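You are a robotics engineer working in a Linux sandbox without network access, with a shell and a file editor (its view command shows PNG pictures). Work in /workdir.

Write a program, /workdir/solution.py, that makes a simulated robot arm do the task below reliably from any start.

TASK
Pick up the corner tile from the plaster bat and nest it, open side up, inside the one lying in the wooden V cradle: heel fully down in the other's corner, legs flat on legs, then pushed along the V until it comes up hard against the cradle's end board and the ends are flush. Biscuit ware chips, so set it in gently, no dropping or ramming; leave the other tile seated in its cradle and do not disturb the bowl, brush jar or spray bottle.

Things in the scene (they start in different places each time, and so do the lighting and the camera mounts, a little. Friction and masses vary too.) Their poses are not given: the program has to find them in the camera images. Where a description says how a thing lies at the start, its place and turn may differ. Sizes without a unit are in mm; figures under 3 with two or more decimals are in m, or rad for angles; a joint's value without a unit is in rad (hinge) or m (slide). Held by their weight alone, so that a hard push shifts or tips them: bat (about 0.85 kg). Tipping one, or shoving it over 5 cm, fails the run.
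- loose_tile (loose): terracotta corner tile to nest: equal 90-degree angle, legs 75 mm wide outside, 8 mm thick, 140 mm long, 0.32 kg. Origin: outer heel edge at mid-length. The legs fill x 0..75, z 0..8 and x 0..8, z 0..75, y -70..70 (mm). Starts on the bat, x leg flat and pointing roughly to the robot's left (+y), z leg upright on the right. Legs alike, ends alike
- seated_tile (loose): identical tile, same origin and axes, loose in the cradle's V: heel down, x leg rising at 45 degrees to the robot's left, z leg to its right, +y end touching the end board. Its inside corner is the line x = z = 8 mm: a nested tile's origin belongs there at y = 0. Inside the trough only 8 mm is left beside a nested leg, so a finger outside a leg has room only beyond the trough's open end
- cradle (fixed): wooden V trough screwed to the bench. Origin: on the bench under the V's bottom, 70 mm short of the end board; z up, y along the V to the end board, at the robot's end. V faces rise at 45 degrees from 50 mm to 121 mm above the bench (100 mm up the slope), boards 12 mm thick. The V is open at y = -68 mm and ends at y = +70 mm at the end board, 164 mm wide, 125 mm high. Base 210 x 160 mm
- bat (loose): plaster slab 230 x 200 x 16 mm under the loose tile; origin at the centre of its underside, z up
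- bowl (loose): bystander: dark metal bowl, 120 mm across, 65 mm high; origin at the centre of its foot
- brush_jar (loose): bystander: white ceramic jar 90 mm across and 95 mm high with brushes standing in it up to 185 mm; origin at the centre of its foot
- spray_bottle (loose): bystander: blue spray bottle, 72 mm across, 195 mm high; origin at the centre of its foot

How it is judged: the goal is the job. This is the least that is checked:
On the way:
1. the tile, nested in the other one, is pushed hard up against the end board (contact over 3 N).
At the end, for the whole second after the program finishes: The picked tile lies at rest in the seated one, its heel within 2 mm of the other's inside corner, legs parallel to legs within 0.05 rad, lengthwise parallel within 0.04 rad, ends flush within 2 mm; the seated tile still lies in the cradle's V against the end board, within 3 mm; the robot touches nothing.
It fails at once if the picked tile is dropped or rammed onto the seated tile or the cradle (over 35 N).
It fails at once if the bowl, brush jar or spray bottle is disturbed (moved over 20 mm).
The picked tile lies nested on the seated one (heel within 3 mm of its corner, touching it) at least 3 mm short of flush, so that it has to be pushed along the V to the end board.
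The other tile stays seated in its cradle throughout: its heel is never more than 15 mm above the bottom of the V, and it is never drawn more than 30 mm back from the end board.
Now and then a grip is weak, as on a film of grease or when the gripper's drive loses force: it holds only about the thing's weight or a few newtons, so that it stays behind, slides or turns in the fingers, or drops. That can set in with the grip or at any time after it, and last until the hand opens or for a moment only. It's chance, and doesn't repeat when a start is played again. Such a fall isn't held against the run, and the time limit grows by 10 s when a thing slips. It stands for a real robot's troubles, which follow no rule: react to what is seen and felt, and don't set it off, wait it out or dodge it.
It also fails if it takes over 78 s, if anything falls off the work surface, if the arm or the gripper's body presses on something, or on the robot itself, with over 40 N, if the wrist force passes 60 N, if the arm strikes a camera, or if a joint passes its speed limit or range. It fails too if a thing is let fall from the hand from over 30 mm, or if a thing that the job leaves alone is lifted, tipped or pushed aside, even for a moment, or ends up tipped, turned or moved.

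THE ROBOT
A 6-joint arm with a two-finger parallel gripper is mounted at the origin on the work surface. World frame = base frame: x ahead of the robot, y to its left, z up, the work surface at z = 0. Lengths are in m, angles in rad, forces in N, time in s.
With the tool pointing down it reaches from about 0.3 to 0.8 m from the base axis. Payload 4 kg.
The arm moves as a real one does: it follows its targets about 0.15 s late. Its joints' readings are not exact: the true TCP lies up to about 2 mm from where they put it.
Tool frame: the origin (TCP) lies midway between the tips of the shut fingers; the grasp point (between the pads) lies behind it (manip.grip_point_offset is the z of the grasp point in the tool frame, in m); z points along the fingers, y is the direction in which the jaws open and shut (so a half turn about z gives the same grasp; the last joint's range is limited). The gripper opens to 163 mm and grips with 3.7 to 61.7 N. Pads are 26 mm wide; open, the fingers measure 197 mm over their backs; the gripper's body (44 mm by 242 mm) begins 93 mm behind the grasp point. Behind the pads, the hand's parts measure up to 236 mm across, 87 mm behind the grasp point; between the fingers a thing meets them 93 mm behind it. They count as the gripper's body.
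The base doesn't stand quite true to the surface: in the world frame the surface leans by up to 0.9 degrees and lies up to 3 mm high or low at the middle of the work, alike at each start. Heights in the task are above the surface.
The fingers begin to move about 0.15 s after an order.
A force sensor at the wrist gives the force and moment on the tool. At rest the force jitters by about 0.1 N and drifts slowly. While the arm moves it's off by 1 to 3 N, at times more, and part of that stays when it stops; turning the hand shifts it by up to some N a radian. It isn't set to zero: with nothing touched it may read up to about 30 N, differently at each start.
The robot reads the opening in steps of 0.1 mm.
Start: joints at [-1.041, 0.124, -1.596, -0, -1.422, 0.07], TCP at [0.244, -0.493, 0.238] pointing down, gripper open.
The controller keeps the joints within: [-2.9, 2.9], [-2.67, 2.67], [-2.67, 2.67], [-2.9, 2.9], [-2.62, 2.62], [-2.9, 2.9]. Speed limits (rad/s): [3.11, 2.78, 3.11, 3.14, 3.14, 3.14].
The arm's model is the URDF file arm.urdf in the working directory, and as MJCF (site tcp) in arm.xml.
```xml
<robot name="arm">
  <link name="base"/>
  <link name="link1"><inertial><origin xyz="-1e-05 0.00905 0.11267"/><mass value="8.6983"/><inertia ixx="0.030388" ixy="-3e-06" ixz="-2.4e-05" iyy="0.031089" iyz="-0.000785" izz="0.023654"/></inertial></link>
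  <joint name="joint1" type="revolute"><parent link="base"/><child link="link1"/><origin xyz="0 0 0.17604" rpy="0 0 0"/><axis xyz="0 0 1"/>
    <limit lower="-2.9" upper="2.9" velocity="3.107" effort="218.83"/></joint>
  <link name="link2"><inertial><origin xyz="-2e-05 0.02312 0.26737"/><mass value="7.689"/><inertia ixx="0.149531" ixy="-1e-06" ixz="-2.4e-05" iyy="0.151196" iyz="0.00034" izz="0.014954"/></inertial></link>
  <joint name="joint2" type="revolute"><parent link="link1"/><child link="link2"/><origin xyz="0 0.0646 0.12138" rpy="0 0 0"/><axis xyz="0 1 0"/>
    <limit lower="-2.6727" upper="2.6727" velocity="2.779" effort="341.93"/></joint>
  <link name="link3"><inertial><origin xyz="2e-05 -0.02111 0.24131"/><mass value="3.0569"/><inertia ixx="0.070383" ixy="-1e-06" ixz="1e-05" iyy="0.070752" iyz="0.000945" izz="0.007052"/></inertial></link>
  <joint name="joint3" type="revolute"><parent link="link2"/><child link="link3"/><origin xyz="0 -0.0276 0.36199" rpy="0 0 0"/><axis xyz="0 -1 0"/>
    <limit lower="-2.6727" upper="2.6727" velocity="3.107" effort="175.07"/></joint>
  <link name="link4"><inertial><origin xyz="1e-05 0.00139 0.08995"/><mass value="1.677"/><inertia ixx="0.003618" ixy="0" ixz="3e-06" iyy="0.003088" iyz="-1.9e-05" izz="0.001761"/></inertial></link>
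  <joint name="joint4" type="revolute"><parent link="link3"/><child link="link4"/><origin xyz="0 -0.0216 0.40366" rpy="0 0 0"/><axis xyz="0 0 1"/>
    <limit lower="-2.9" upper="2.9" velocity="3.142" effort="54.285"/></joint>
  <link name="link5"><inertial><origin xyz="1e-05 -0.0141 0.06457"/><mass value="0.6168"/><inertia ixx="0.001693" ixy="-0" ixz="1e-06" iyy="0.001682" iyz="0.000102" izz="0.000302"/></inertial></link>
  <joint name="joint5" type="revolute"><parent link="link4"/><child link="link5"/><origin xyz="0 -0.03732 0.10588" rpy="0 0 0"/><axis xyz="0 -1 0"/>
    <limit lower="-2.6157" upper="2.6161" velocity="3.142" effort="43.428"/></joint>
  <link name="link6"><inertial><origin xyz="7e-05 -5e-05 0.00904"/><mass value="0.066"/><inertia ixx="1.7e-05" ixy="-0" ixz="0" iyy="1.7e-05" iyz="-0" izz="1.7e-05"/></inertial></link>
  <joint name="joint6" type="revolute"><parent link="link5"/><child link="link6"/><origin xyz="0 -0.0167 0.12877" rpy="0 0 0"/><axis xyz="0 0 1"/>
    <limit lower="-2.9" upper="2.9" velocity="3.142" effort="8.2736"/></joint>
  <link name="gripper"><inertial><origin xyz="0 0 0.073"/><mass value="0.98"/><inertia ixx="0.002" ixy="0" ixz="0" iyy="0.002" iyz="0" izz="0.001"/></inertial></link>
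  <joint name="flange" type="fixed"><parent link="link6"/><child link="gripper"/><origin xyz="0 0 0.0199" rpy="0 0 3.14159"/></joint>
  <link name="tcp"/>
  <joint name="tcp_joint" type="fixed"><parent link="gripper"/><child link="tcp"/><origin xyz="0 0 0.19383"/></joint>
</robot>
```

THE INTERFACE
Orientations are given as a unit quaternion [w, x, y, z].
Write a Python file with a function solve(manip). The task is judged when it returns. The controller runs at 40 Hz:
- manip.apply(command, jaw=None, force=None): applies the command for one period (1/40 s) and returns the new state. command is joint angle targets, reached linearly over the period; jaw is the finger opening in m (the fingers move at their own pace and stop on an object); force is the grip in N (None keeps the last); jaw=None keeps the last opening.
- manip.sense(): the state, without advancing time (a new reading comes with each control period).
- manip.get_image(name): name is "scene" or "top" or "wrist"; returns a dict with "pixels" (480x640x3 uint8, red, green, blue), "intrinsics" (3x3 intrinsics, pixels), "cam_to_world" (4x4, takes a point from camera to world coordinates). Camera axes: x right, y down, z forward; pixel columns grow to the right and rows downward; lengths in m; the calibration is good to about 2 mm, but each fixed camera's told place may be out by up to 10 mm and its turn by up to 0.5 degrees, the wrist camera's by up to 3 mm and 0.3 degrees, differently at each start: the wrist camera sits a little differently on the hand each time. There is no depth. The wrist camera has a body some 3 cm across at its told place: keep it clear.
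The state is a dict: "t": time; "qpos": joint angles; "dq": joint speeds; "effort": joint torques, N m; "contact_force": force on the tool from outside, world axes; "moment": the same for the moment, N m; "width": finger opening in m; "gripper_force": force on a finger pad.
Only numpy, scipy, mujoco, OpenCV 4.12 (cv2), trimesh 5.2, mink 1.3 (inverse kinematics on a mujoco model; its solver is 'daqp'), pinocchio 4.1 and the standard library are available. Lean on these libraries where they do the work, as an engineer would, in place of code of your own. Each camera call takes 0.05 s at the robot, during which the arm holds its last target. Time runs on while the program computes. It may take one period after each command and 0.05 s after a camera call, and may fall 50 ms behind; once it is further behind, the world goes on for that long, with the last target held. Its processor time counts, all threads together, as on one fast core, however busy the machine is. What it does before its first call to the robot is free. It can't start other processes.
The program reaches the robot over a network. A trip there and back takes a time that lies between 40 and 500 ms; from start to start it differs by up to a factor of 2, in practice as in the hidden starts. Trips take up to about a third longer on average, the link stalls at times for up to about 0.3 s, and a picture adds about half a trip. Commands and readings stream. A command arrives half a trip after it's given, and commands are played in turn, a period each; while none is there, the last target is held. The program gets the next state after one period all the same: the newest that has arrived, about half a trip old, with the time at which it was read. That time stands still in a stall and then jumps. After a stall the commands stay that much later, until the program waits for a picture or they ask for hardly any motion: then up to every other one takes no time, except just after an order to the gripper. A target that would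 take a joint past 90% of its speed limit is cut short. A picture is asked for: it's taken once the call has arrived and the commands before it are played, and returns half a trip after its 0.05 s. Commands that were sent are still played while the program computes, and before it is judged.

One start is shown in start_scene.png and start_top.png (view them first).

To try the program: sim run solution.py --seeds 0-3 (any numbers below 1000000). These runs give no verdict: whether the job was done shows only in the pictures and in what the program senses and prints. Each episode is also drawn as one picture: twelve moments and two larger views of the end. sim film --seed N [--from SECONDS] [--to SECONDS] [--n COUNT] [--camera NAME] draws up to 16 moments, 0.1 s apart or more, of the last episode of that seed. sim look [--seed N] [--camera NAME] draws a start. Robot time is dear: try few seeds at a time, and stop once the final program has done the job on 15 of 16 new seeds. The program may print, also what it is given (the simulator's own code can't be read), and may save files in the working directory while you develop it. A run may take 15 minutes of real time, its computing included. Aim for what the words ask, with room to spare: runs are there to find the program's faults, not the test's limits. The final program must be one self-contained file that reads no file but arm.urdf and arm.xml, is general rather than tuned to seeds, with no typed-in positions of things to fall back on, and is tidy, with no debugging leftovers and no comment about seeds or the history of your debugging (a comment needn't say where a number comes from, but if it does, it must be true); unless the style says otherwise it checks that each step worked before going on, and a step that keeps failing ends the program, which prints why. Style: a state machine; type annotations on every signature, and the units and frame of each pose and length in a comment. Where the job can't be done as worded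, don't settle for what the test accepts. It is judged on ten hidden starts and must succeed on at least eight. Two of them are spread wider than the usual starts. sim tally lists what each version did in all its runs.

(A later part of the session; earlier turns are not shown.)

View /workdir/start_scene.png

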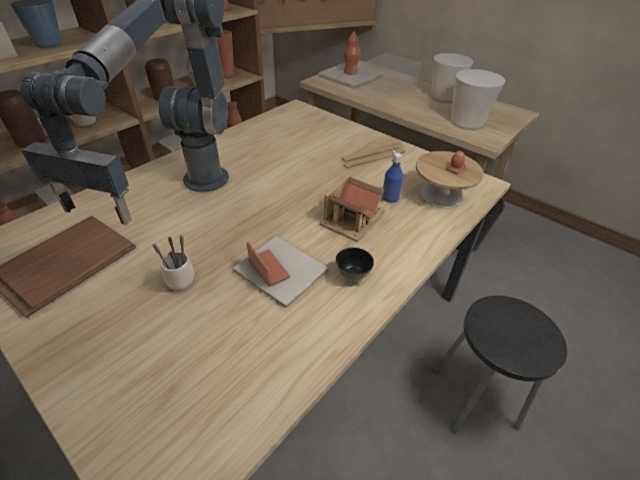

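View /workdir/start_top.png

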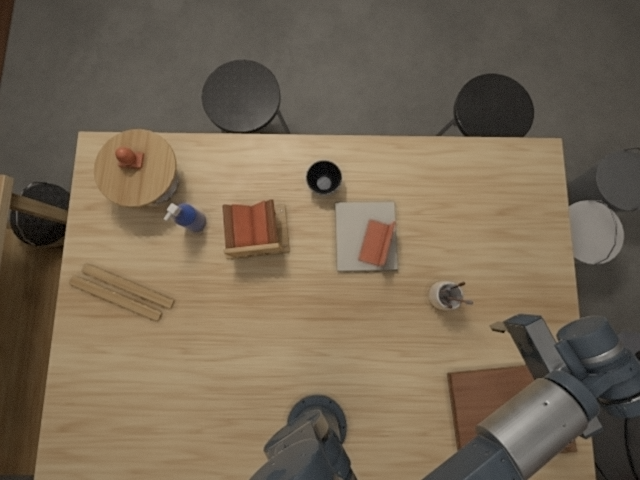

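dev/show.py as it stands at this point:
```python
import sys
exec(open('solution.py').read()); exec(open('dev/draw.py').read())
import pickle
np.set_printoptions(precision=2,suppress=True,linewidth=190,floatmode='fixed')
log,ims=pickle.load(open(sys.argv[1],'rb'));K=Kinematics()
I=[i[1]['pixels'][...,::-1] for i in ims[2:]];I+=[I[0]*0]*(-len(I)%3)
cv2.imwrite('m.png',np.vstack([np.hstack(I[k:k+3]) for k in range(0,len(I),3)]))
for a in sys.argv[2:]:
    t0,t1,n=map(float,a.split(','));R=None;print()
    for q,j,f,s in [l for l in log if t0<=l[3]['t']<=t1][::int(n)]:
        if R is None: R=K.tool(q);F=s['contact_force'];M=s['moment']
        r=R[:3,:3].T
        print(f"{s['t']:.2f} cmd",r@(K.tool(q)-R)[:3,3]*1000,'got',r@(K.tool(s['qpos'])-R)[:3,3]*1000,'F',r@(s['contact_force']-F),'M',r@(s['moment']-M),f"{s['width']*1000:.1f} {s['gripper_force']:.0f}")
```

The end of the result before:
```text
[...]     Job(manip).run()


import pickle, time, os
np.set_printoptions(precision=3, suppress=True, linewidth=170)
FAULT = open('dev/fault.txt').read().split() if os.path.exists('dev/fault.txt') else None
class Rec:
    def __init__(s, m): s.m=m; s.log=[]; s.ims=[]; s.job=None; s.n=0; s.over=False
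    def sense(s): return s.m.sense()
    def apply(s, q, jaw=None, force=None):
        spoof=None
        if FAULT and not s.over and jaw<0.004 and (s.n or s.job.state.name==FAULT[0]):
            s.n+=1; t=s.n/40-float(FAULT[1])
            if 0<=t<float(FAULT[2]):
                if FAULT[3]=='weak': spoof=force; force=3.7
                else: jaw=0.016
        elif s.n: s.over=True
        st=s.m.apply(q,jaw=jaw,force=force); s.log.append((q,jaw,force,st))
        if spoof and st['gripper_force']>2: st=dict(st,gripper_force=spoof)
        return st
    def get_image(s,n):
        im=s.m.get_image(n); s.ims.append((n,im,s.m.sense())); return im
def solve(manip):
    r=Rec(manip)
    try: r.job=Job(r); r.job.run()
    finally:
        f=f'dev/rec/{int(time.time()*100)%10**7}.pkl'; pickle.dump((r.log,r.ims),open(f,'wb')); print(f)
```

```bash
cd /workdir && echo "CARRY 0.8 99 weak" > dev/fault.txt && sim run dev/trial.py --seeds 5 ; echo "SET_DOWN 0.3 0.4 open" > dev/fault.txt && sim run dev/trial.py --seeds 8; rm dev/fault.txt
```

```text
seed 5: ran (59.4 s, 0.96 s of it while the program computed)
  peaks (forces smoothed over 0.04 s; joint_speed as a share of its limit): {'wrist_N': 13.98, 'joint_speed': 0.42}
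  printed:
      3.1 s  SIGHT_CRADLE: seated tile at [ 0.501 -0.122  0.047] m, fit 0.73
      5.1 s  SIGHT_TILE: loose tile at [0.524 0.051 0.015] m, fit 0.59
      5.1 s  PICK: Grasp(end=-1, lean=0.0, camera_out=True, snug=False)
     12.3 s  CARRY: the tile slipped in the fingers; going to LAY_BACK
     24.0 s  SIGHT_TILE: loose tile at [0.502 0.095 0.012] m, fit 0.54
     24.0 s  PICK: Grasp(end=-1, lean=0.0, camera_out=True, snug=False)
     41.7 s  SET_DOWN: resting on the seated tile with 11.1 N
     46.2 s  INSPECT: heel 0.3 mm from the corner, 39.4 mm short of flush, 0.006 rad askew, fit 0.71
     56.2 s  PUSH: slid at 2.4 N, stopped at 11.3 N
     57.9 s  INSPECT: heel 0.3 mm from the corner, 0.3 mm short of flush, 0.002 rad askew, fit 0.69
     57.9 s  INSPECT: the tile is nested and flush
    dev/rec/1562028.pkl
seed 5 drawn, picture: /workdir/pics/film_23_5.png
1 run
seed 8: ran (27.67 s, 3.37 s of it while the program computed)
  peaks (forces smoothed over 0.04 s; joint_speed as a share of its limit): {'wrist_N': 5.2, 'joint_speed': 0.47}
  printed:
      4.1 s  SIGHT_CRADLE: seated tile at [0.517 0.278 0.046] m, fit 0.62
      6.4 s  SIGHT_TILE: loose tile at [ 0.486 -0.134  0.015] m, fit 0.59
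      6.4 s  PICK: Grasp(end=-1, lean=0.0, camera_out=True, snug=True)
     14.7 s  SET_DOWN: the tile slipped or met something on the way down; going to CARRY
     16.1 s  CARRY: the tile fell from the hand; going to FIND
     19.2 s  FIND: the tile lies at [0.589 0.29  0.055] m, fit 0.36
     19.2 s  SIGHT_TILE: no grasp on the tile is in reach and clear of its surroundings; going to FIND
     21.4 s  FIND: the tile lies at [0.59  0.291 0.052] m, fit 0.37
     21.4 s  SIGHT_TILE: no grasp on the tile is in reach and clear of its surroundings; going to FIND
     23.5 s  FIND: the tile lies at [0.59  0.291 0.052] m, fit 0.37
     23.5 s  SIGHT_TILE: no grasp on the tile is in reach and clear of its surroundings; going to FIND
     25.6 s  FIND: the tile lies at [0.59  0.291 0.052] m, fit 0.37
     25.6 s  SIGHT_TILE: giving up: no grasp on the tile is in reach and clear of its surroundings, again and again
    dev/rec/1564037.pkl
seed 8 drawn, picture: /workdir/pics/film_24_8.png
1 run
```

View /workdir/pics/film_24_8.png

```bash
cd /workdir && python dev/show.py dev/rec/1564037.pkl | tail -5; cat dev/vis.py dev/plan.py
```

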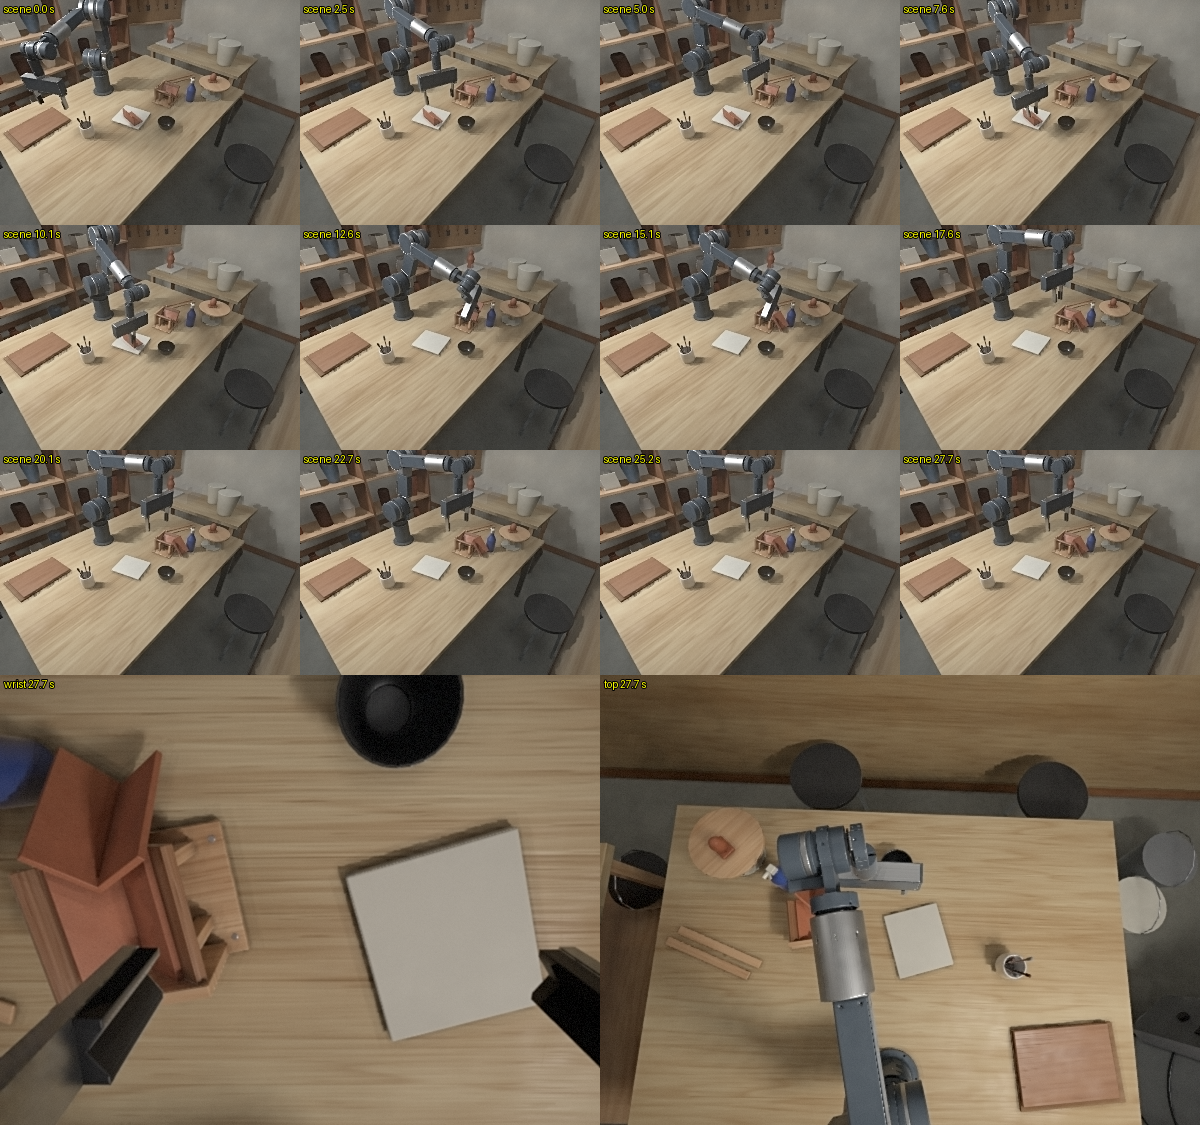

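```text
"""Nest a corner tile in the one lying in the V cradle and push it flush against the end board.

The upright leg is pinched next to one end, so that the outer finger stays beyond the trough's open
end. The tile is turned through 45 degrees, set down by touch with that end overhanging, let go, and
pushed home with the shut fingers. Poses come from fitting the tile's edges in the wrist camera.

Lengths are in m, angles in rad and forces in N. A Pose is a 4x4 transform; "world" is the base frame.
"""
from __future__ import annotations

import enum
import itertools
from collections import Counter, deque
from collections.abc import Callable, Iterable, Sequence
from dataclasses import dataclass
from typing import Any

import cv2
import mink
import mujoco
import numpy as np
from scipy.interpolate import BPoly
from scipy.optimize import approx_fprime
from scipy.spatial.transform import Rotation

cv2.setNumThreads(1)

Array = np.ndarray
Pose = np.ndarray  # 4x4 rigid transform, translation in m

# ---------------------------------------------------------------- geometry


def pose(xyz: Sequence[float] | Array = (0, 0, 0), rotvec: Sequence[float] | Array = (0, 0, 0)) -> Pose:
    """Transform from a translation (m) and a rotation vector (rad), both in the parent frame."""
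    out = np.eye(4)
    out[:3, :3] = Rotation.from_rotvec(rotvec).as_matrix()
    out[:3, 3] = xyz
    return out


def mapped(frame: Pose, points: Sequence[float] | Array) -> Array:
    """Points (m) given in `frame`, expressed in its parent frame."""
    return np.asarray(points) @ frame[:3, :3].T + frame[:3, 3]


def turn_of(frame: Pose) -> Array:
    """Rotation vector (rad) of a transform."""
    return Rotation.from_matrix(frame[:3, :3]).as_rotvec()


def box(x: tuple[float, float], y: tuple[float, float], z: tuple[float, float]) -> Array:
    """The eight corners (m) of a box; the first is the lowest and the last the highest."""
    return np.array(list(itertools.product(x, y, z)))


inv = np.linalg.inv
norm = np.linalg.norm

# Tile frame (m): origin on the outer heel edge at mid-length, legs along +x and +z.
LEG, THICK, HALF, EDGE_RADIUS = 0.075, 0.008, 0.070, 0.001
TILE_BOXES = (box((0, LEG), (-HALF, HALF), (0, THICK)), box((0, THICK), (-HALF, HALF), (0, LEG)))
TILE_CORNERS = np.vstack(TILE_BOXES)
TILE_CENTRE = np.array([0.0217, 0.0, 0.0217])  # centre of mass
SWAP_LEGS = pose(rotvec=np.pi * np.array([1, 0, 1]) / np.sqrt(2))  # maps the tile onto itself
BAT_TOP = 0.016  # m above the bench
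BAT = box((-0.115, 0.115), (-0.1, 0.1), (0, BAT_TOP))  # m, bat frame
# Cradle frame (m): origin on the bench under the V, y towards the end board, z up.
SEATED_IN_CRADLE = pose((0, 0, 0.050), (0, -np.pi / 4, 0))
END_BOARD = box((-0.082, 0.082), (0.0705, 0.082), (0, 0.125))
CRADLE = (box((-0.085, 0.085), (-0.07, 0.082), (0, 0.125)), box((-0.105, 0.105), (-0.08, 0.08), (0, 0.015)))
# Seated tile's frame (m).
V_BOARDS = (box((-0.012, 0.1), (-0.068, HALF), (-0.012, -0.0005)),
            box((-0.012, -0.0005), (-0.068, HALF), (-0.012, 0.1)))
# Tool frame (m): z along the fingers, y along the jaws' travel, the camera on the +x side.
FINGER_THICK, PAD_HALF = 0.017, 0.013
PAD = np.array([0, 0, -0.012])  # the middle of the part of the pads that is on the tile

Solid = tuple[Pose, Array]  # a box: its frame in the world, and its corners (m) in that frame


def tile_solids(tile: Pose) -> list[Solid]:
    """The legs of a tile (world pose)."""
    return [(tile, leg) for leg in TILE_BOXES]


def cradle_solids(seated: Pose) -> list[Solid]:
    """The boards of the cradle under the seated tile (world pose)."""
    return [(seated, board) for board in V_BOARDS] + [(seated @ inv(SEATED_IN_CRADLE), END_BOARD)]


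def cradle_hull(seated: Pose) -> list[Solid]:
    """Boxes that enclose the cradle under the seated tile (world pose)."""
    return [(seated @ inv(SEATED_IN_CRADLE), corners) for corners in CRADLE]


def finger_solids(tool: Pose, width: float) -> list[Solid]:
    """The fingers and their carriages, a little oversize, for a tool pose (world) and an opening (m)."""
    near, far = width / 2 - 0.002, width / 2 + FINGER_THICK + 0.003
    fingers = [box((-0.016, 0.016), span, (-0.11, 0.003)) for span in ((near, far), (-far, -near))]
    return [(tool, corners) for corners in (*fingers, box((-0.024, 0.024), (-0.12, 0.12), (-0.12, -0.096)))]


def tile_edges() -> tuple[Array, Array, Array, Array]:
    """Points along the tile's edges (m, tile frame), their tangents, their two faces' normals, their radii (m)."""
    section = np.array([(0, 0, 0), (LEG, 0, 0), (LEG, 0, THICK), (THICK, 0, THICK), (THICK, 0, LEG), (0, 0, LEG)])
    along = np.array([0.0, 1.0, 0.0])
    sides = np.roll(section, -1, axis=0) - section
    normals = np.cross(along, sides / norm(sides, axis=1, keepdims=True))
    edges = []
    for i, corner in enumerate(section):
        edges.append((corner - HALF * along, 2 * HALF * along, normals[i - 1], normals[i]))
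        edges += [(corner + end * HALF * along, sides[i], normals[i], end * along) for end in (-1, 1)]
    rows = []
    for start, span, face_a, face_b in edges:
        count = max(1, int(norm(span) / (0.006 if span[1] else 0.004)))
        rows += [(start + span * (k + 1) / (count + 1), span / norm(span), face_a, face_b) for k in range(count)]
    table = np.array(rows)
    inside_corner = np.isclose(table[:, 0, ::2], THICK).all(1)
    return table[:, 0], table[:, 1], table[:, 2:], np.where(inside_corner, 0, EDGE_RADIUS)


EDGE_POINTS, EDGE_TANGENTS, EDGE_FACES, EDGE_RADII = tile_edges()
FACE_POINTS = np.array([point for y in np.linspace(-0.064, 0.064, 12) for up in np.linspace(0.01, 0.07, 7)
                        for point in ((up, y, THICK / 2), (THICK / 2, y, up))])  # m, tile frame

# ---------------------------------------------------------------- vision

# Trust in a guess, along (m) and about (rad) the world axes.
LEVEL = (0.02, 0.02, 0.01, 0.012, 0.012, 0.1)
FREE = (0.03, 0.03, 0.03, 0.3, 0.3, 0.3)
GRIPPED = (0.005, 0.005, 0.005, 0.015, 0.015, 0.015)
RECOGNISED = 0.25  # least quality of a fit


class View:
    """One picture with its calibration and its map of terracotta colour."""

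    def __init__(self, image: dict[str, Array], blockers: Sequence[Solid] = ()) -> None:
        self.camera: Pose = np.array(image["cam_to_world"])  # world
        self.lens = np.array(image["intrinsics"])  # px
        self.blockers = list(blockers)
        self.rgb = cv2.GaussianBlur(image["pixels"].astype(np.float32), (0, 0), 0.7)
        red, green, blue = cv2.split(cv2.log(self.rgb + 4))
        # Log colour ratios hardly change with the shading.
        self.redness = (red - green) - 0.7 * np.maximum(green - blue, 0)
        self.redness *= np.clip((self.rgb[..., 0] - 20) / 25, 0, 1)
        self.redness -= np.median(self.redness[::8, ::8])
        self.layers = np.dstack([self.rgb, self.redness])
        self.warmth = red - blue  # near 0 on plaster and ceramic, well above on wood

    def project(self, points: Array) -> Array:
        """Pixels of world points (m)."""
        local = (points - self.camera[:3, 3]) @ self.camera[:3, :3]
        return (local / np.maximum(local[:, 2:], 0.01)) @ self.lens[:2].T

    def at_height(self, pixel: Array, height: float) -> Array:
        """World point (m) seen at a pixel, given its world z (m)."""
        ray = self.camera[:3, :3] @ np.linalg.solve(self.lens, [pixel[0], pixel[1], 1.0])
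        return self.camera[:3, 3] + ray * (height - self.camera[2, 3]) / ray[2]

    def hidden(self, points: Array, solids: Iterable[Solid]) -> Array:
        """Which world points (m) lie behind any of the solids."""
        out = np.zeros(len(points), bool)
        for frame, corners in solids:
            back = inv(frame)
            eye = mapped(back, self.camera[:3, 3])
            rays = mapped(back, points) - eye + 1e-12
            low, high = (corners[0] + 1e-4 - eye) / rays, (corners[-1] - 1e-4 - eye) / rays
            enter, leave = np.minimum(low, high).max(1), np.maximum(low, high).min(1)
            out |= (enter < leave) & (enter < 1) & (leave > 0)
        return out

    def outline(self, solids: Iterable[Solid], shrink: int) -> Array:
        """Mask of the solids in the picture shrunk by a whole factor."""
        mask = np.zeros((self.rgb.shape[0] // shrink, self.rgb.shape[1] // shrink), np.uint8)
        for frame, corners in solids:
            pixels = (self.project(mapped(frame, corners)) + 0.5) / shrink - 0.5
            cv2.fillConvexPoly(mask, cv2.convexHull(np.int32(pixels * 8)), 1, shift=3)
        return mask

    def evidence(self, shrink: int, ignore: Sequence[Solid] = ()) -> Array:
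        """Per pixel of the shrunk picture: +1 for terracotta, -1 for anything else, 0 if ignored."""
        small = cv2.resize(self.redness, None, fx=1 / shrink, fy=1 / shrink, interpolation=cv2.INTER_AREA)
        ignored = self.outline([*self.blockers, *ignore], shrink) > 0
        small = np.where(ignored, 0, small)
        # Glare pales a tile and a tile reddens the wood next to it, so compare with the reddest patch nearby.
        peak = cv2.dilate(cv2.medianBlur(small, 5), np.ones((35, 35), np.uint8))
        threshold = np.maximum(0.11, 0.6 * peak)
        out = np.clip((small / threshold - 1) * 4, -1, 1)
        out[ignored] = 0
        return out

    def cover(self, tile: Pose, solids: Sequence[Solid]) -> float:
        """1 if the visible part of a tile (world pose) is terracotta, falling to 0 if half of it isn't."""
        points = mapped(tile, FACE_POINTS)
        pixels = np.int32(self.project(points).round())
        seen = (pixels >= 0).all(1) & (pixels < self.rgb.shape[1::-1]).all(1)
        seen &= ~self.hidden(points, [*self.blockers, *solids])
        if seen.mean() < 0.15:
            return 0.0
        share = np.mean(self.redness[pixels[seen, 1], pixels[seen, 0]] > 0.1)
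        return float(np.clip((share - 0.5) / 0.35, 0, 1))

    def match_edges(self, tile: Pose, reach: int, solids: Sequence[Solid], by_colour: bool) -> tuple[Array, ...]:
        """Search `reach` px to either side of each visible edge point of a tile (world pose).

        Returns the points (m, tile frame), the pixels found, the search directions and the weights.
        With `by_colour` only the outline is used, and only where the terracotta colour ends.
        """
        sight = mapped(inv(tile), self.camera[:3, 3]) - EDGE_POINTS
        sight /= norm(sight, axis=1, keepdims=True)
        facing = np.einsum("nfk,nk->nf", EDGE_FACES, sight)
        corner = EDGE_FACES.sum(1)
        on_outline = facing.min(1) < 0
        # On a rounded edge the outline is where the line of sight grazes it.
        normal = np.where(on_outline[:, None], np.cross(EDGE_TANGENTS, sight), corner)
        normal *= np.sign((normal * corner).sum(1, keepdims=True)) / (norm(normal, axis=1, keepdims=True) + 1e-9)
        local = EDGE_POINTS + EDGE_RADII[:, None] * (normal - corner)
        points = mapped(tile, local)
        pixels = self.project(points)
        keep = (facing.max(1) > 0) & (pixels > 4).all(1) & (pixels < np.array(self.rgb.shape[1::-1]) - 5).all(1)
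        keep &= ~self.hidden(mapped(tile, EDGE_POINTS), [*tile_solids(tile), *self.blockers, *solids])
        on_outline &= ~self.hidden(mapped(tile, EDGE_POINTS + 0.001 * normal - 0.3 * sight), tile_solids(tile))
        if by_colour:
            keep &= on_outline
        if not keep.any():
            return np.zeros((0, 3)), np.zeros((0, 2)), np.zeros((0, 2)), np.zeros(0)
        local, pixels = local[keep], pixels[keep]
        tangent = self.project(mapped(tile, local + 0.001 * EDGE_TANGENTS[keep])) - pixels
        tangent /= norm(tangent, axis=1, keepdims=True) + 1e-9
        outward = self.project(mapped(tile, local + 0.001 * normal[keep])) - pixels
        across = tangent[:, ::-1] * [1, -1]
        across *= np.where((outward * across).sum(1) < 0, -1, 1)[:, None]

        steps = np.arange(-reach - 1, reach + 1.1, 0.5)
        line = pixels[:, None] + steps[:, None] * across[:, None]
        profile = np.mean([cv2.remap(self.layers, np.float32(line + side * tangent[:, None]), None, cv2.INTER_LINEAR,
                                     borderMode=cv2.BORDER_REPLICATE) for side in (-3, -1.5, 0, 1.5, 3)], axis=0)
        fall = profile[:, :-2] - profile[:, 2:]
        colour = np.maximum(fall[..., 3], 0) * on_outline[keep, None]
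        strength = colour / 0.03 if by_colour else colour / 0.04 + norm(fall[..., :3], axis=2) / 15
        steps = steps[1:-1]
        best = (strength * np.exp(-0.5 * (steps / reach) ** 2))[:, 1:-1].argmax(1) + 1
        rows = np.arange(len(best))
        before, peak, after = (strength[rows, best + k] for k in (-1, 0, 1))
        offset = steps[best] + 0.25 * np.clip((before - after) / np.minimum(before - 2 * peak + after, -1e-6), -2, 2)
        weight = np.tanh(np.maximum(peak - 0.2, 0) / 1.5) * (np.abs(offset) < reach)
        return local, pixels + offset[:, None] * across, across, weight


def refine(view: View, guess: Pose, spread: Sequence[float], solids: Sequence[Solid] = (),
           reaches: Sequence[int] = (14, 8, 4)) -> tuple[float, Pose]:
    """Fit a tile's world pose to its edges; returns the fit's quality (0..1) and the pose.

    `spread` is how far the guess is trusted along (m) and about (rad) the world axes, `solids` is
    whatever else may hide the tile, and `reaches` (px) are the stages of the rough fit by colour.
    """
    pivot = mapped(guess, TILE_CENTRE)
    centred = pose(-pivot) @ guess
    prior = (1.5 / np.array(spread)) ** 2

    def moved(step: Array) -> Pose:
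        return pose(pivot + step[:3], step[3:]) @ centred

    def descend(step: Array, stages: Iterable[int], by_colour: bool) -> tuple[float, Array]:
        agree = 0.0
        for reach in stages:
            points, found, across, weight = view.match_edges(moved(step), reach, solids, by_colour)
            if np.count_nonzero(weight) < 12:
                return 0.0, step

            def misses(trial: Array) -> Array:
                return ((view.project(mapped(moved(trial), points)) - found) * across).sum(1)

            for _ in range(3):  # Gauss-Newton with Cauchy weights
                miss, slope = misses(step), approx_fprime(step, misses, 1e-6)
                trust = weight / (1 + (3 * miss / reach) ** 2)
                gain = slope.T * trust
                step = step - np.linalg.solve(gain @ slope + np.diag(prior), gain @ miss + prior * step)
            agree = float(np.mean(weight / (1 + misses(step) ** 2)))
        return agree, step

    rough = descend(np.zeros(6), reaches, True)[1]
    # Narrow faces put false edges next to true ones, which reads as a wrong distance: try several.
    sight = np.r_[pivot - view.camera[:3, 3], 0, 0, 0]
    agree, step = max((descend(rough + share * sight, (3, 2), False) for share in (0, -0.012, 0.012, -0.025)),
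                      key=lambda fit: fit[0])
    return agree * view.cover(moved(step), solids), moved(step)


def search(view: View, evidence: Array, guesses: Iterable[Pose], radius: float,
           shape: Sequence[Array] = TILE_BOXES) -> list[tuple[float, Pose]]:
    """Slide each guess (world pose of `shape`) level by up to `radius` (m) to where it covers most evidence.

    Returns (score, pose), best first; the score is the net area covered, in px.
    """
    shrink, margin = len(view.rgb) // len(evidence), 64
    evidence = cv2.copyMakeBorder(evidence, *[margin] * 4, cv2.BORDER_CONSTANT, value=-0.1)
    found = []
    for guess in guesses:
        centre = mapped(guess, np.vstack(shape).mean(0))
        reach = int(min(margin, radius * view.lens[0, 0] / norm(centre - view.camera[:3, 3]) / shrink + 1))
        mask = view.outline([(guess, corners) for corners in shape], shrink)
        x, y, w, h = cv2.boundingRect(mask)
        if w == 0:
            continue
        window = evidence[margin + y - reach:margin + y + h + reach, margin + x - reach:margin + x + w + reach]
        scores = cv2.matchTemplate(window, np.float32(mask[y:y + h, x:x + w]), cv2.TM_CCORR)
        _, score, _, where = cv2.minMaxLoc(scores)
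        pixel = view.project(centre[None])[0] + shrink * (np.array(where) - reach)
        found.append((score * shrink ** 2, pose(view.at_height(pixel, centre[2]) - centre) @ guess))
    return sorted(found, key=lambda item: -item[0])


def find_nested(view: View, seated: Pose) -> tuple[float, Pose]:
    """Quality (0..1) and world pose of the uppermost tile lying along the V, given the seated one (world)."""
    evidence = view.evidence(2)
    guesses = [seated @ pose((THICK, -overhang, THICK)) for overhang in np.arange(0, HALF, 0.004)]
    guess = max(guesses, key=lambda tile: evidence[view.outline(tile_solids(tile) + tile_solids(seated), 2) > 0].sum())
    return refine(view, guess, LEVEL, cradle_solids(seated), (8, 4))


def find_anywhere(view: View, seated: Pose) -> tuple[float, Pose]:
    """Quality (0..1) and world pose of a tile that has come to rest any way up, given the seated one (world)."""
    evidence = view.evidence(4, tile_solids(seated))
    count, _, stats, centres = cv2.connectedComponentsWithStats(np.uint8(evidence > 0.5))
    spots = {i: view.at_height(4 * centres[i], 0.05) for i in range(1, count) if stats[i, cv2.CC_STAT_AREA] > 30}
    spots = {i: spot for i, spot in spots.items() if spot[0] > 0.2 and abs(spot[1]) < 0.5}
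    if not spots:
        return 0.0, np.eye(4)
    blob = max(spots, key=lambda i: stats[i, cv2.CC_STAT_AREA])
    over_cradle = gap_to_solids(view.at_height(4 * centres[blob], 0.12)[None], cradle_hull(seated)[:1]) < 0.015
    # The attitudes in which a tile is stable on the flat (on a leg, on an end, heel up), then all others.
    stable = [pose(rotvec=turn) for turn in ((0, 0, 0), (np.pi / 2, 0, 0), (0, 3 * np.pi / 4, 0))]
    tilted = [pose(rotvec=(0, roll, 0)) @ pose(rotvec=(pitch, 0, 0)) for roll in np.arange(-1, 4) * np.pi / 4
              for pitch in (-0.9, -0.45, 0, 0.45, 0.9)]
    solids = cradle_solids(seated)
    fits = [(0.0, np.eye(4))]
    for attitudes, bonus in ((stable, 0.05), (tilted, 0.0)):
        guesses = []
        for attitude in attitudes:
            centre = mapped(attitude, TILE_CENTRE)
            height = centre[2] - mapped(attitude, TILE_CORNERS)[:, 2].min() + (0.085 if over_cradle else BAT_TOP / 2)
            guess = pose(view.at_height(4 * centres[blob], height) - centre) @ attitude
            guesses += spun(guess, np.arange(0, 2 * np.pi, 0.2 if bonus else 0.35))
        for _, guess in search(view, evidence, guesses, 0.05)[:8]:
            quality, tile = refine(view, guess, FREE, solids, (14, 10, 6, 4))
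            fits.append((quality + bonus, tile))
        if max(fit[0] for fit in fits) > 0.55:
            break
    return max(fits, key=lambda fit: fit[0])


def spun(tile: Pose, angles: Iterable[float]) -> list[Pose]:
    """A tile's world pose turned about the vertical through its centre by each angle (rad)."""
    centre = mapped(tile, TILE_CENTRE)
    return [pose(centre, (0, 0, angle)) @ pose(-centre) @ tile for angle in angles]


def in_reach(view: View) -> Array:
    """Mask of the pixels that show the part of the bench in or near the arm's reach."""
    return view.outline([(np.eye(4), box((0.25, 0.92), (-0.62, 0.62), (0, 0.001)))], 1)


def survey_tiles(top: View) -> tuple[Pose, Pose] | None:
    """Rough world poses of the loose and the seated tile: the one with plaster round it is loose."""
    evidence = top.evidence(1)
    mask = np.uint8(evidence > 0) & in_reach(top)
    count, labels, stats, centres = cv2.connectedComponentsWithStats(mask)
    blobs = [i for i in range(1, count)
             if stats[i, cv2.CC_STAT_AREA] > 300 and norm(top.at_height(centres[i], 0.05)[:2]) < 0.85]
    if len(blobs) < 2:
        return None
    blobs = sorted(blobs, key=lambda i: -top.redness[labels == i].mean())[:2]
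    rims = {i: cv2.dilate(np.uint8(labels == i), np.ones((15, 15), np.uint8)) > mask for i in blobs}
    blobs.sort(key=lambda i: np.percentile(top.warmth[rims[i]], 25))
    found = []
    for i, rest, turn in zip(blobs, (pose((0, 0, BAT_TOP)), SEATED_IN_CRADLE), (1.4, 0.8)):
        guess = pose((*top.at_height(centres[i], 0.05)[:2], 0), (0, 0, np.pi / 2)) @ rest
        found.append(search(top, evidence, spun(guess, np.arange(-turn, turn, 0.05)), 0.06)[0][1])
    return found[0], found[1]


def survey_others(top: View, loose: Pose, seated: Pose) -> tuple[Pose, Array]:
    """The bat's world pose, and rows of (x, y, radius, height), m, world: cylinders round the bystanders."""
    bench = in_reach(top)
    level = top.rgb[..., 1] / np.median(top.rgb[..., 1][bench > 0])
    grey = np.clip((0.65 - top.warmth / np.median(top.warmth[bench > 0])) * 5, -1, 1)
    plaster = np.where(top.outline(tile_solids(loose), 1) > 0, 1, np.minimum(grey, (level - 0.4) * 5))
    guesses = [pose((*mapped(loose, TILE_CENTRE)[:2], 0), (0, 0, yaw)) for yaw in np.arange(0, np.pi, 0.1)]
    bat = search(top, np.float32(plaster), guesses, 0.09, [BAT])[0][1]
    taken = top.outline([(bat, BAT * 1.1), cradle_hull(seated)[0]], 1)
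    kinds = (  # colour; then, in m: radius and height of the coloured part, keep-out radius and height
        (np.clip(-top.warmth * 3 - 0.3, 0, 1), 0.036, 0.065, 0.040, 0.195),  # spray bottle
        (np.clip((0.7 - level) * 3, 0, 1) * (top.redness < 0.15), 0.060, 0.050, 0.060, 0.065),  # bowl
        (np.clip(grey + 0.5, 0, 1), 0.045, 0.070, 0.048, 0.185))  # brush jar
    rows = []
    for colour, size, middle, radius, height in kinds:
        reach = round(size * top.lens[0, 0] / (top.camera[2, 3] - middle))
        kernel = np.zeros((4 * reach + 1,) * 2, np.float32)
        for scale, weight in ((1.8, -0.6), (1.25, 0.0), (1.0, 1.0)):
            cv2.circle(kernel, (2 * reach,) * 2, round(scale * reach), weight, -1)
        where = cv2.minMaxLoc(cv2.filter2D(np.float32(colour * (taken == 0)), -1, kernel) * bench)[3]
        x, y, _ = top.at_height(np.array(where), middle)
        taken |= top.outline([(pose((x, y, 0)), box((-radius, radius), (-radius, radius), (0, height)))], 1)
        rows.append([x, y, radius, height])
    return bat, np.array(rows)


# ---------------------------------------------------------------- kinematics and clearance


class Kinematics:
    """Forward and inverse kinematics of the TCP (world poses, joint angles in rad)."""

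    LIMITS = np.array([2.9, 2.67, 2.67, 2.9, 2.62, 2.9]) - 0.06
    ELBOW_BEND = 0.35  # rad: stay this far from the stretched arm

    def __init__(self) -> None:
        self.config = mink.Configuration(mujoco.MjModel.from_xml_path("arm.xml"))
        self.config.model.jnt_limited[:] = 0  # the ranges are checked in `reach`
        self.task = mink.FrameTask("tcp", "site", position_cost=1.0, orientation_cost=0.3)

    def tool(self, joints: Array) -> Pose:
        """World pose of the tool at joint angles (rad)."""
        self.config.update(joints)
        return self.config.get_transform_frame_to_world("tcp", "site").as_matrix()

    def follow(self, tool: Pose, joints: Array) -> Array | None:
        """The solution next to `joints`, or None if there is none."""
        self.config.update(joints)
        self.task.set_target(mink.SE3.from_matrix(tool))
        for _ in range(14):
            step = mink.solve_ik(self.config, [self.task], 1.0, "daqp", damping=1e-6, limits=[])
            self.config.integrate_inplace(step, min(1.0, 0.6 / (np.abs(step).max() + 1e-9)))
            if np.abs(step).max() < 1e-3:
                return self.config.q if norm(self.task.compute_error(self.config)) < 1e-4 else None
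        return None

    def reach(self, tool: Pose) -> Array | None:
        """The elbow-up, wrist-down solution well inside the joint ranges, or None."""
        wrist = mapped(tool, (0, 0, -0.3425))  # m, world
        bearing = np.arctan2(wrist[1], wrist[0])
        joints = self.follow(tool, np.array([bearing, 0.4, -1.2, 0, -1.5, bearing - np.arctan2(*tool[1::-1, 0])]))
        if joints is None:
            return None
        joints = (joints + np.pi) % (2 * np.pi) - np.pi
        usable = (np.abs(joints) < self.LIMITS).all() and joints[2] < -self.ELBOW_BEND and joints[4] < -0.3
        return joints if usable else None


def hand_points(width: float) -> Array:
    """Points (m, tool frame) on the fingers at an opening (m), the gripper's body, the camera and the wrist."""
    sides = [sign * (width / 2 + depth) for sign in (-1, 1) for depth in (0, FINGER_THICK)]
    fingers = itertools.product((-PAD_HALF, PAD_HALF), sides, np.linspace(0, -0.09, 7))
    body = itertools.product((-0.022, 0.022), np.linspace(-0.121, 0.121, 11), (-0.102, -0.145, -0.19))
    camera = box((0.065, 0.102), (-0.04, 0.0), (-0.19, -0.155))
    wrist = [(r * np.cos(a), r * np.sin(a), z) for a in np.arange(8) * np.pi / 4
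             for r, z in ((0.045, -0.22), (0.05, -0.28), (0.08, -0.34))]
    return np.vstack([list(fingers), list(body), camera, wrist])


def gap_to_cylinders(points: Array, cylinders: Array) -> float:
    """Least signed distance (m) from world points (m) to upright cylinders standing on the bench."""
    out = np.stack([norm(points[:, None, :2] - cylinders[:, :2], axis=2) - cylinders[:, 2],
                    points[:, 2:] - cylinders[:, 3]])
    return float((norm(np.maximum(out, 0), axis=0) + np.minimum(out.max(0), 0)).min())


def gap_to_solids(points: Array, solids: Iterable[Solid]) -> float:
    """Least signed distance (m) from world points (m) to boxes."""
    least = np.inf
    for frame, corners in solids:
        local = mapped(inv(frame), points)
        out = np.maximum(corners[0] - local, local - corners[-1])
        least = min(least, (norm(np.maximum(out, 0), axis=1) + np.minimum(out.max(1), 0)).min())
    return float(least)


def raised(frame: Pose, height: float) -> Pose:
    """A world pose moved straight up by `height` (m)."""
    return pose((0, 0, height)) @ frame


def hinged(frame: Pose, point: Sequence[float] | Array, turn: Sequence[float]) -> Pose:
    """A pose turned by a rotation vector (rad) about a point (m), both in its own frame."""
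    return frame @ pose(point, turn) @ pose(-np.asarray(point))


@dataclass(frozen=True)
class Grasp:
    """A pinch on the z leg next to one end, which will overhang the trough's open end."""

    end: int  # sign of the tile's y at the gripped end
    lean: float  # rad: the hand leans this far over the tile, in the plane of the leg
    camera_out: bool  # whether the camera is on the side away from the tile
    snug: bool = False  # trades margins for less overhang, when something stands by the open end

    @property
    def tool(self) -> Pose:
        """Tool pose in the tile frame."""
        sin, cos = np.sin(self.lean), np.cos(self.lean)
        inset = 0.015 if self.snug else 0.018  # m from the end
        z_axis = np.array([0, self.end * sin, -cos])
        x_axis = np.array([0, self.end * cos, sin]) * (1 if self.camera_out else -1)
        out = pose((THICK / 2, self.end * (HALF - inset + 0.012 * sin), 0.045 + 0.008 * sin))
        out[:3, :3] = np.column_stack([x_axis, np.cross(z_axis, x_axis), z_axis])
        return out


def nest_for(seated: Pose, tool: Pose, snug: bool) -> Pose:
    """World pose of the nested tile, drawn back until the outer finger is clear of the trough.

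    `seated` is the seated tile's world pose, `tool` the tool's pose in the frame of the held tile.
    """
    end = np.sign(tool[1, 3])
    edges = mapped(tool, list(itertools.product((-PAD_HALF, PAD_HALF), (0,), np.linspace(0, -0.09, 31))))
    beside_board = edges[edges[:, 2] < 0.102 - THICK]
    overhang = HALF - (end * beside_board[:, 1]).min() + (0.005 if snug else 0.008)  # m
    return seated @ (SWAP_LEGS if end > 0 else np.eye(4)) @ pose((THICK, end * overhang, THICK))


def laying(flat: Pose, held: Pose, share: float) -> Pose:
    """World pose of the tool while it lays the tile (`held`: tool frame) down to `flat` (world).

    At `share` 0 the tile stands on its free end at the angle it would hang at; it is then lowered about
    that end. What the hand can't turn without coming near the bench is left to turn in the fingers.
    """
    tool = inv(held)  # tile frame, like `pad` (m)
    pad = mapped(tool, PAD)
    end = np.sign(pad[1])
    hang = np.arctan2(abs(pad[1]), pad[2] - TILE_CENTRE[2])
    excess = max(0.0, -0.6 - np.arctan2(end * tool[1, 2], -tool[2, 2]))
    tile = hinged(flat, (0, -end * HALF, 0), (end * hang * (1 - share), 0, 0))
    return hinged(tile, pad, (end * excess * share, 0, 0)) @ tool


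def misfit(seated: Pose, tile: Pose) -> tuple[float, float, float]:
    """A tile's heel from the seated one's corner (m), its overhang (m) and its skew (rad), from world poses."""
    seat = min((inv(seated) @ same for same in (tile, tile @ SWAP_LEGS)), key=lambda seat: norm(turn_of(seat)))
    return float(norm(seat[(0, 2), 3] - THICK)), float(-seat[1, 3]), float(norm(turn_of(seat)))


def pusher_for(tile: Pose, lean: float = 0.2, twist: float = 0.0) -> Pose:
    """World pose of the tool with its shut fingers against the -y end of a nested tile (world pose).

    The fingers `lean` (rad) over the tile, so they meet the inner edges of both legs and their tips
    stay off the seated tile. `twist` (rad) is 0 or a quarter turn about the fingers.
    """
    across, ahead = (FINGER_THICK, PAD_HALF + 0.001) if twist == 0 else (PAD_HALF, FINGER_THICK)
    contact = tile @ pose(rotvec=(0, np.pi / 4, 0)) @ pose((0, -HALF, np.sqrt(2) * THICK + across), (-lean, 0, 0))
    return contact @ pose((0, -ahead, -0.009), (0, 0, twist - np.pi / 2)) @ pose(rotvec=(np.pi, 0, 0))
```

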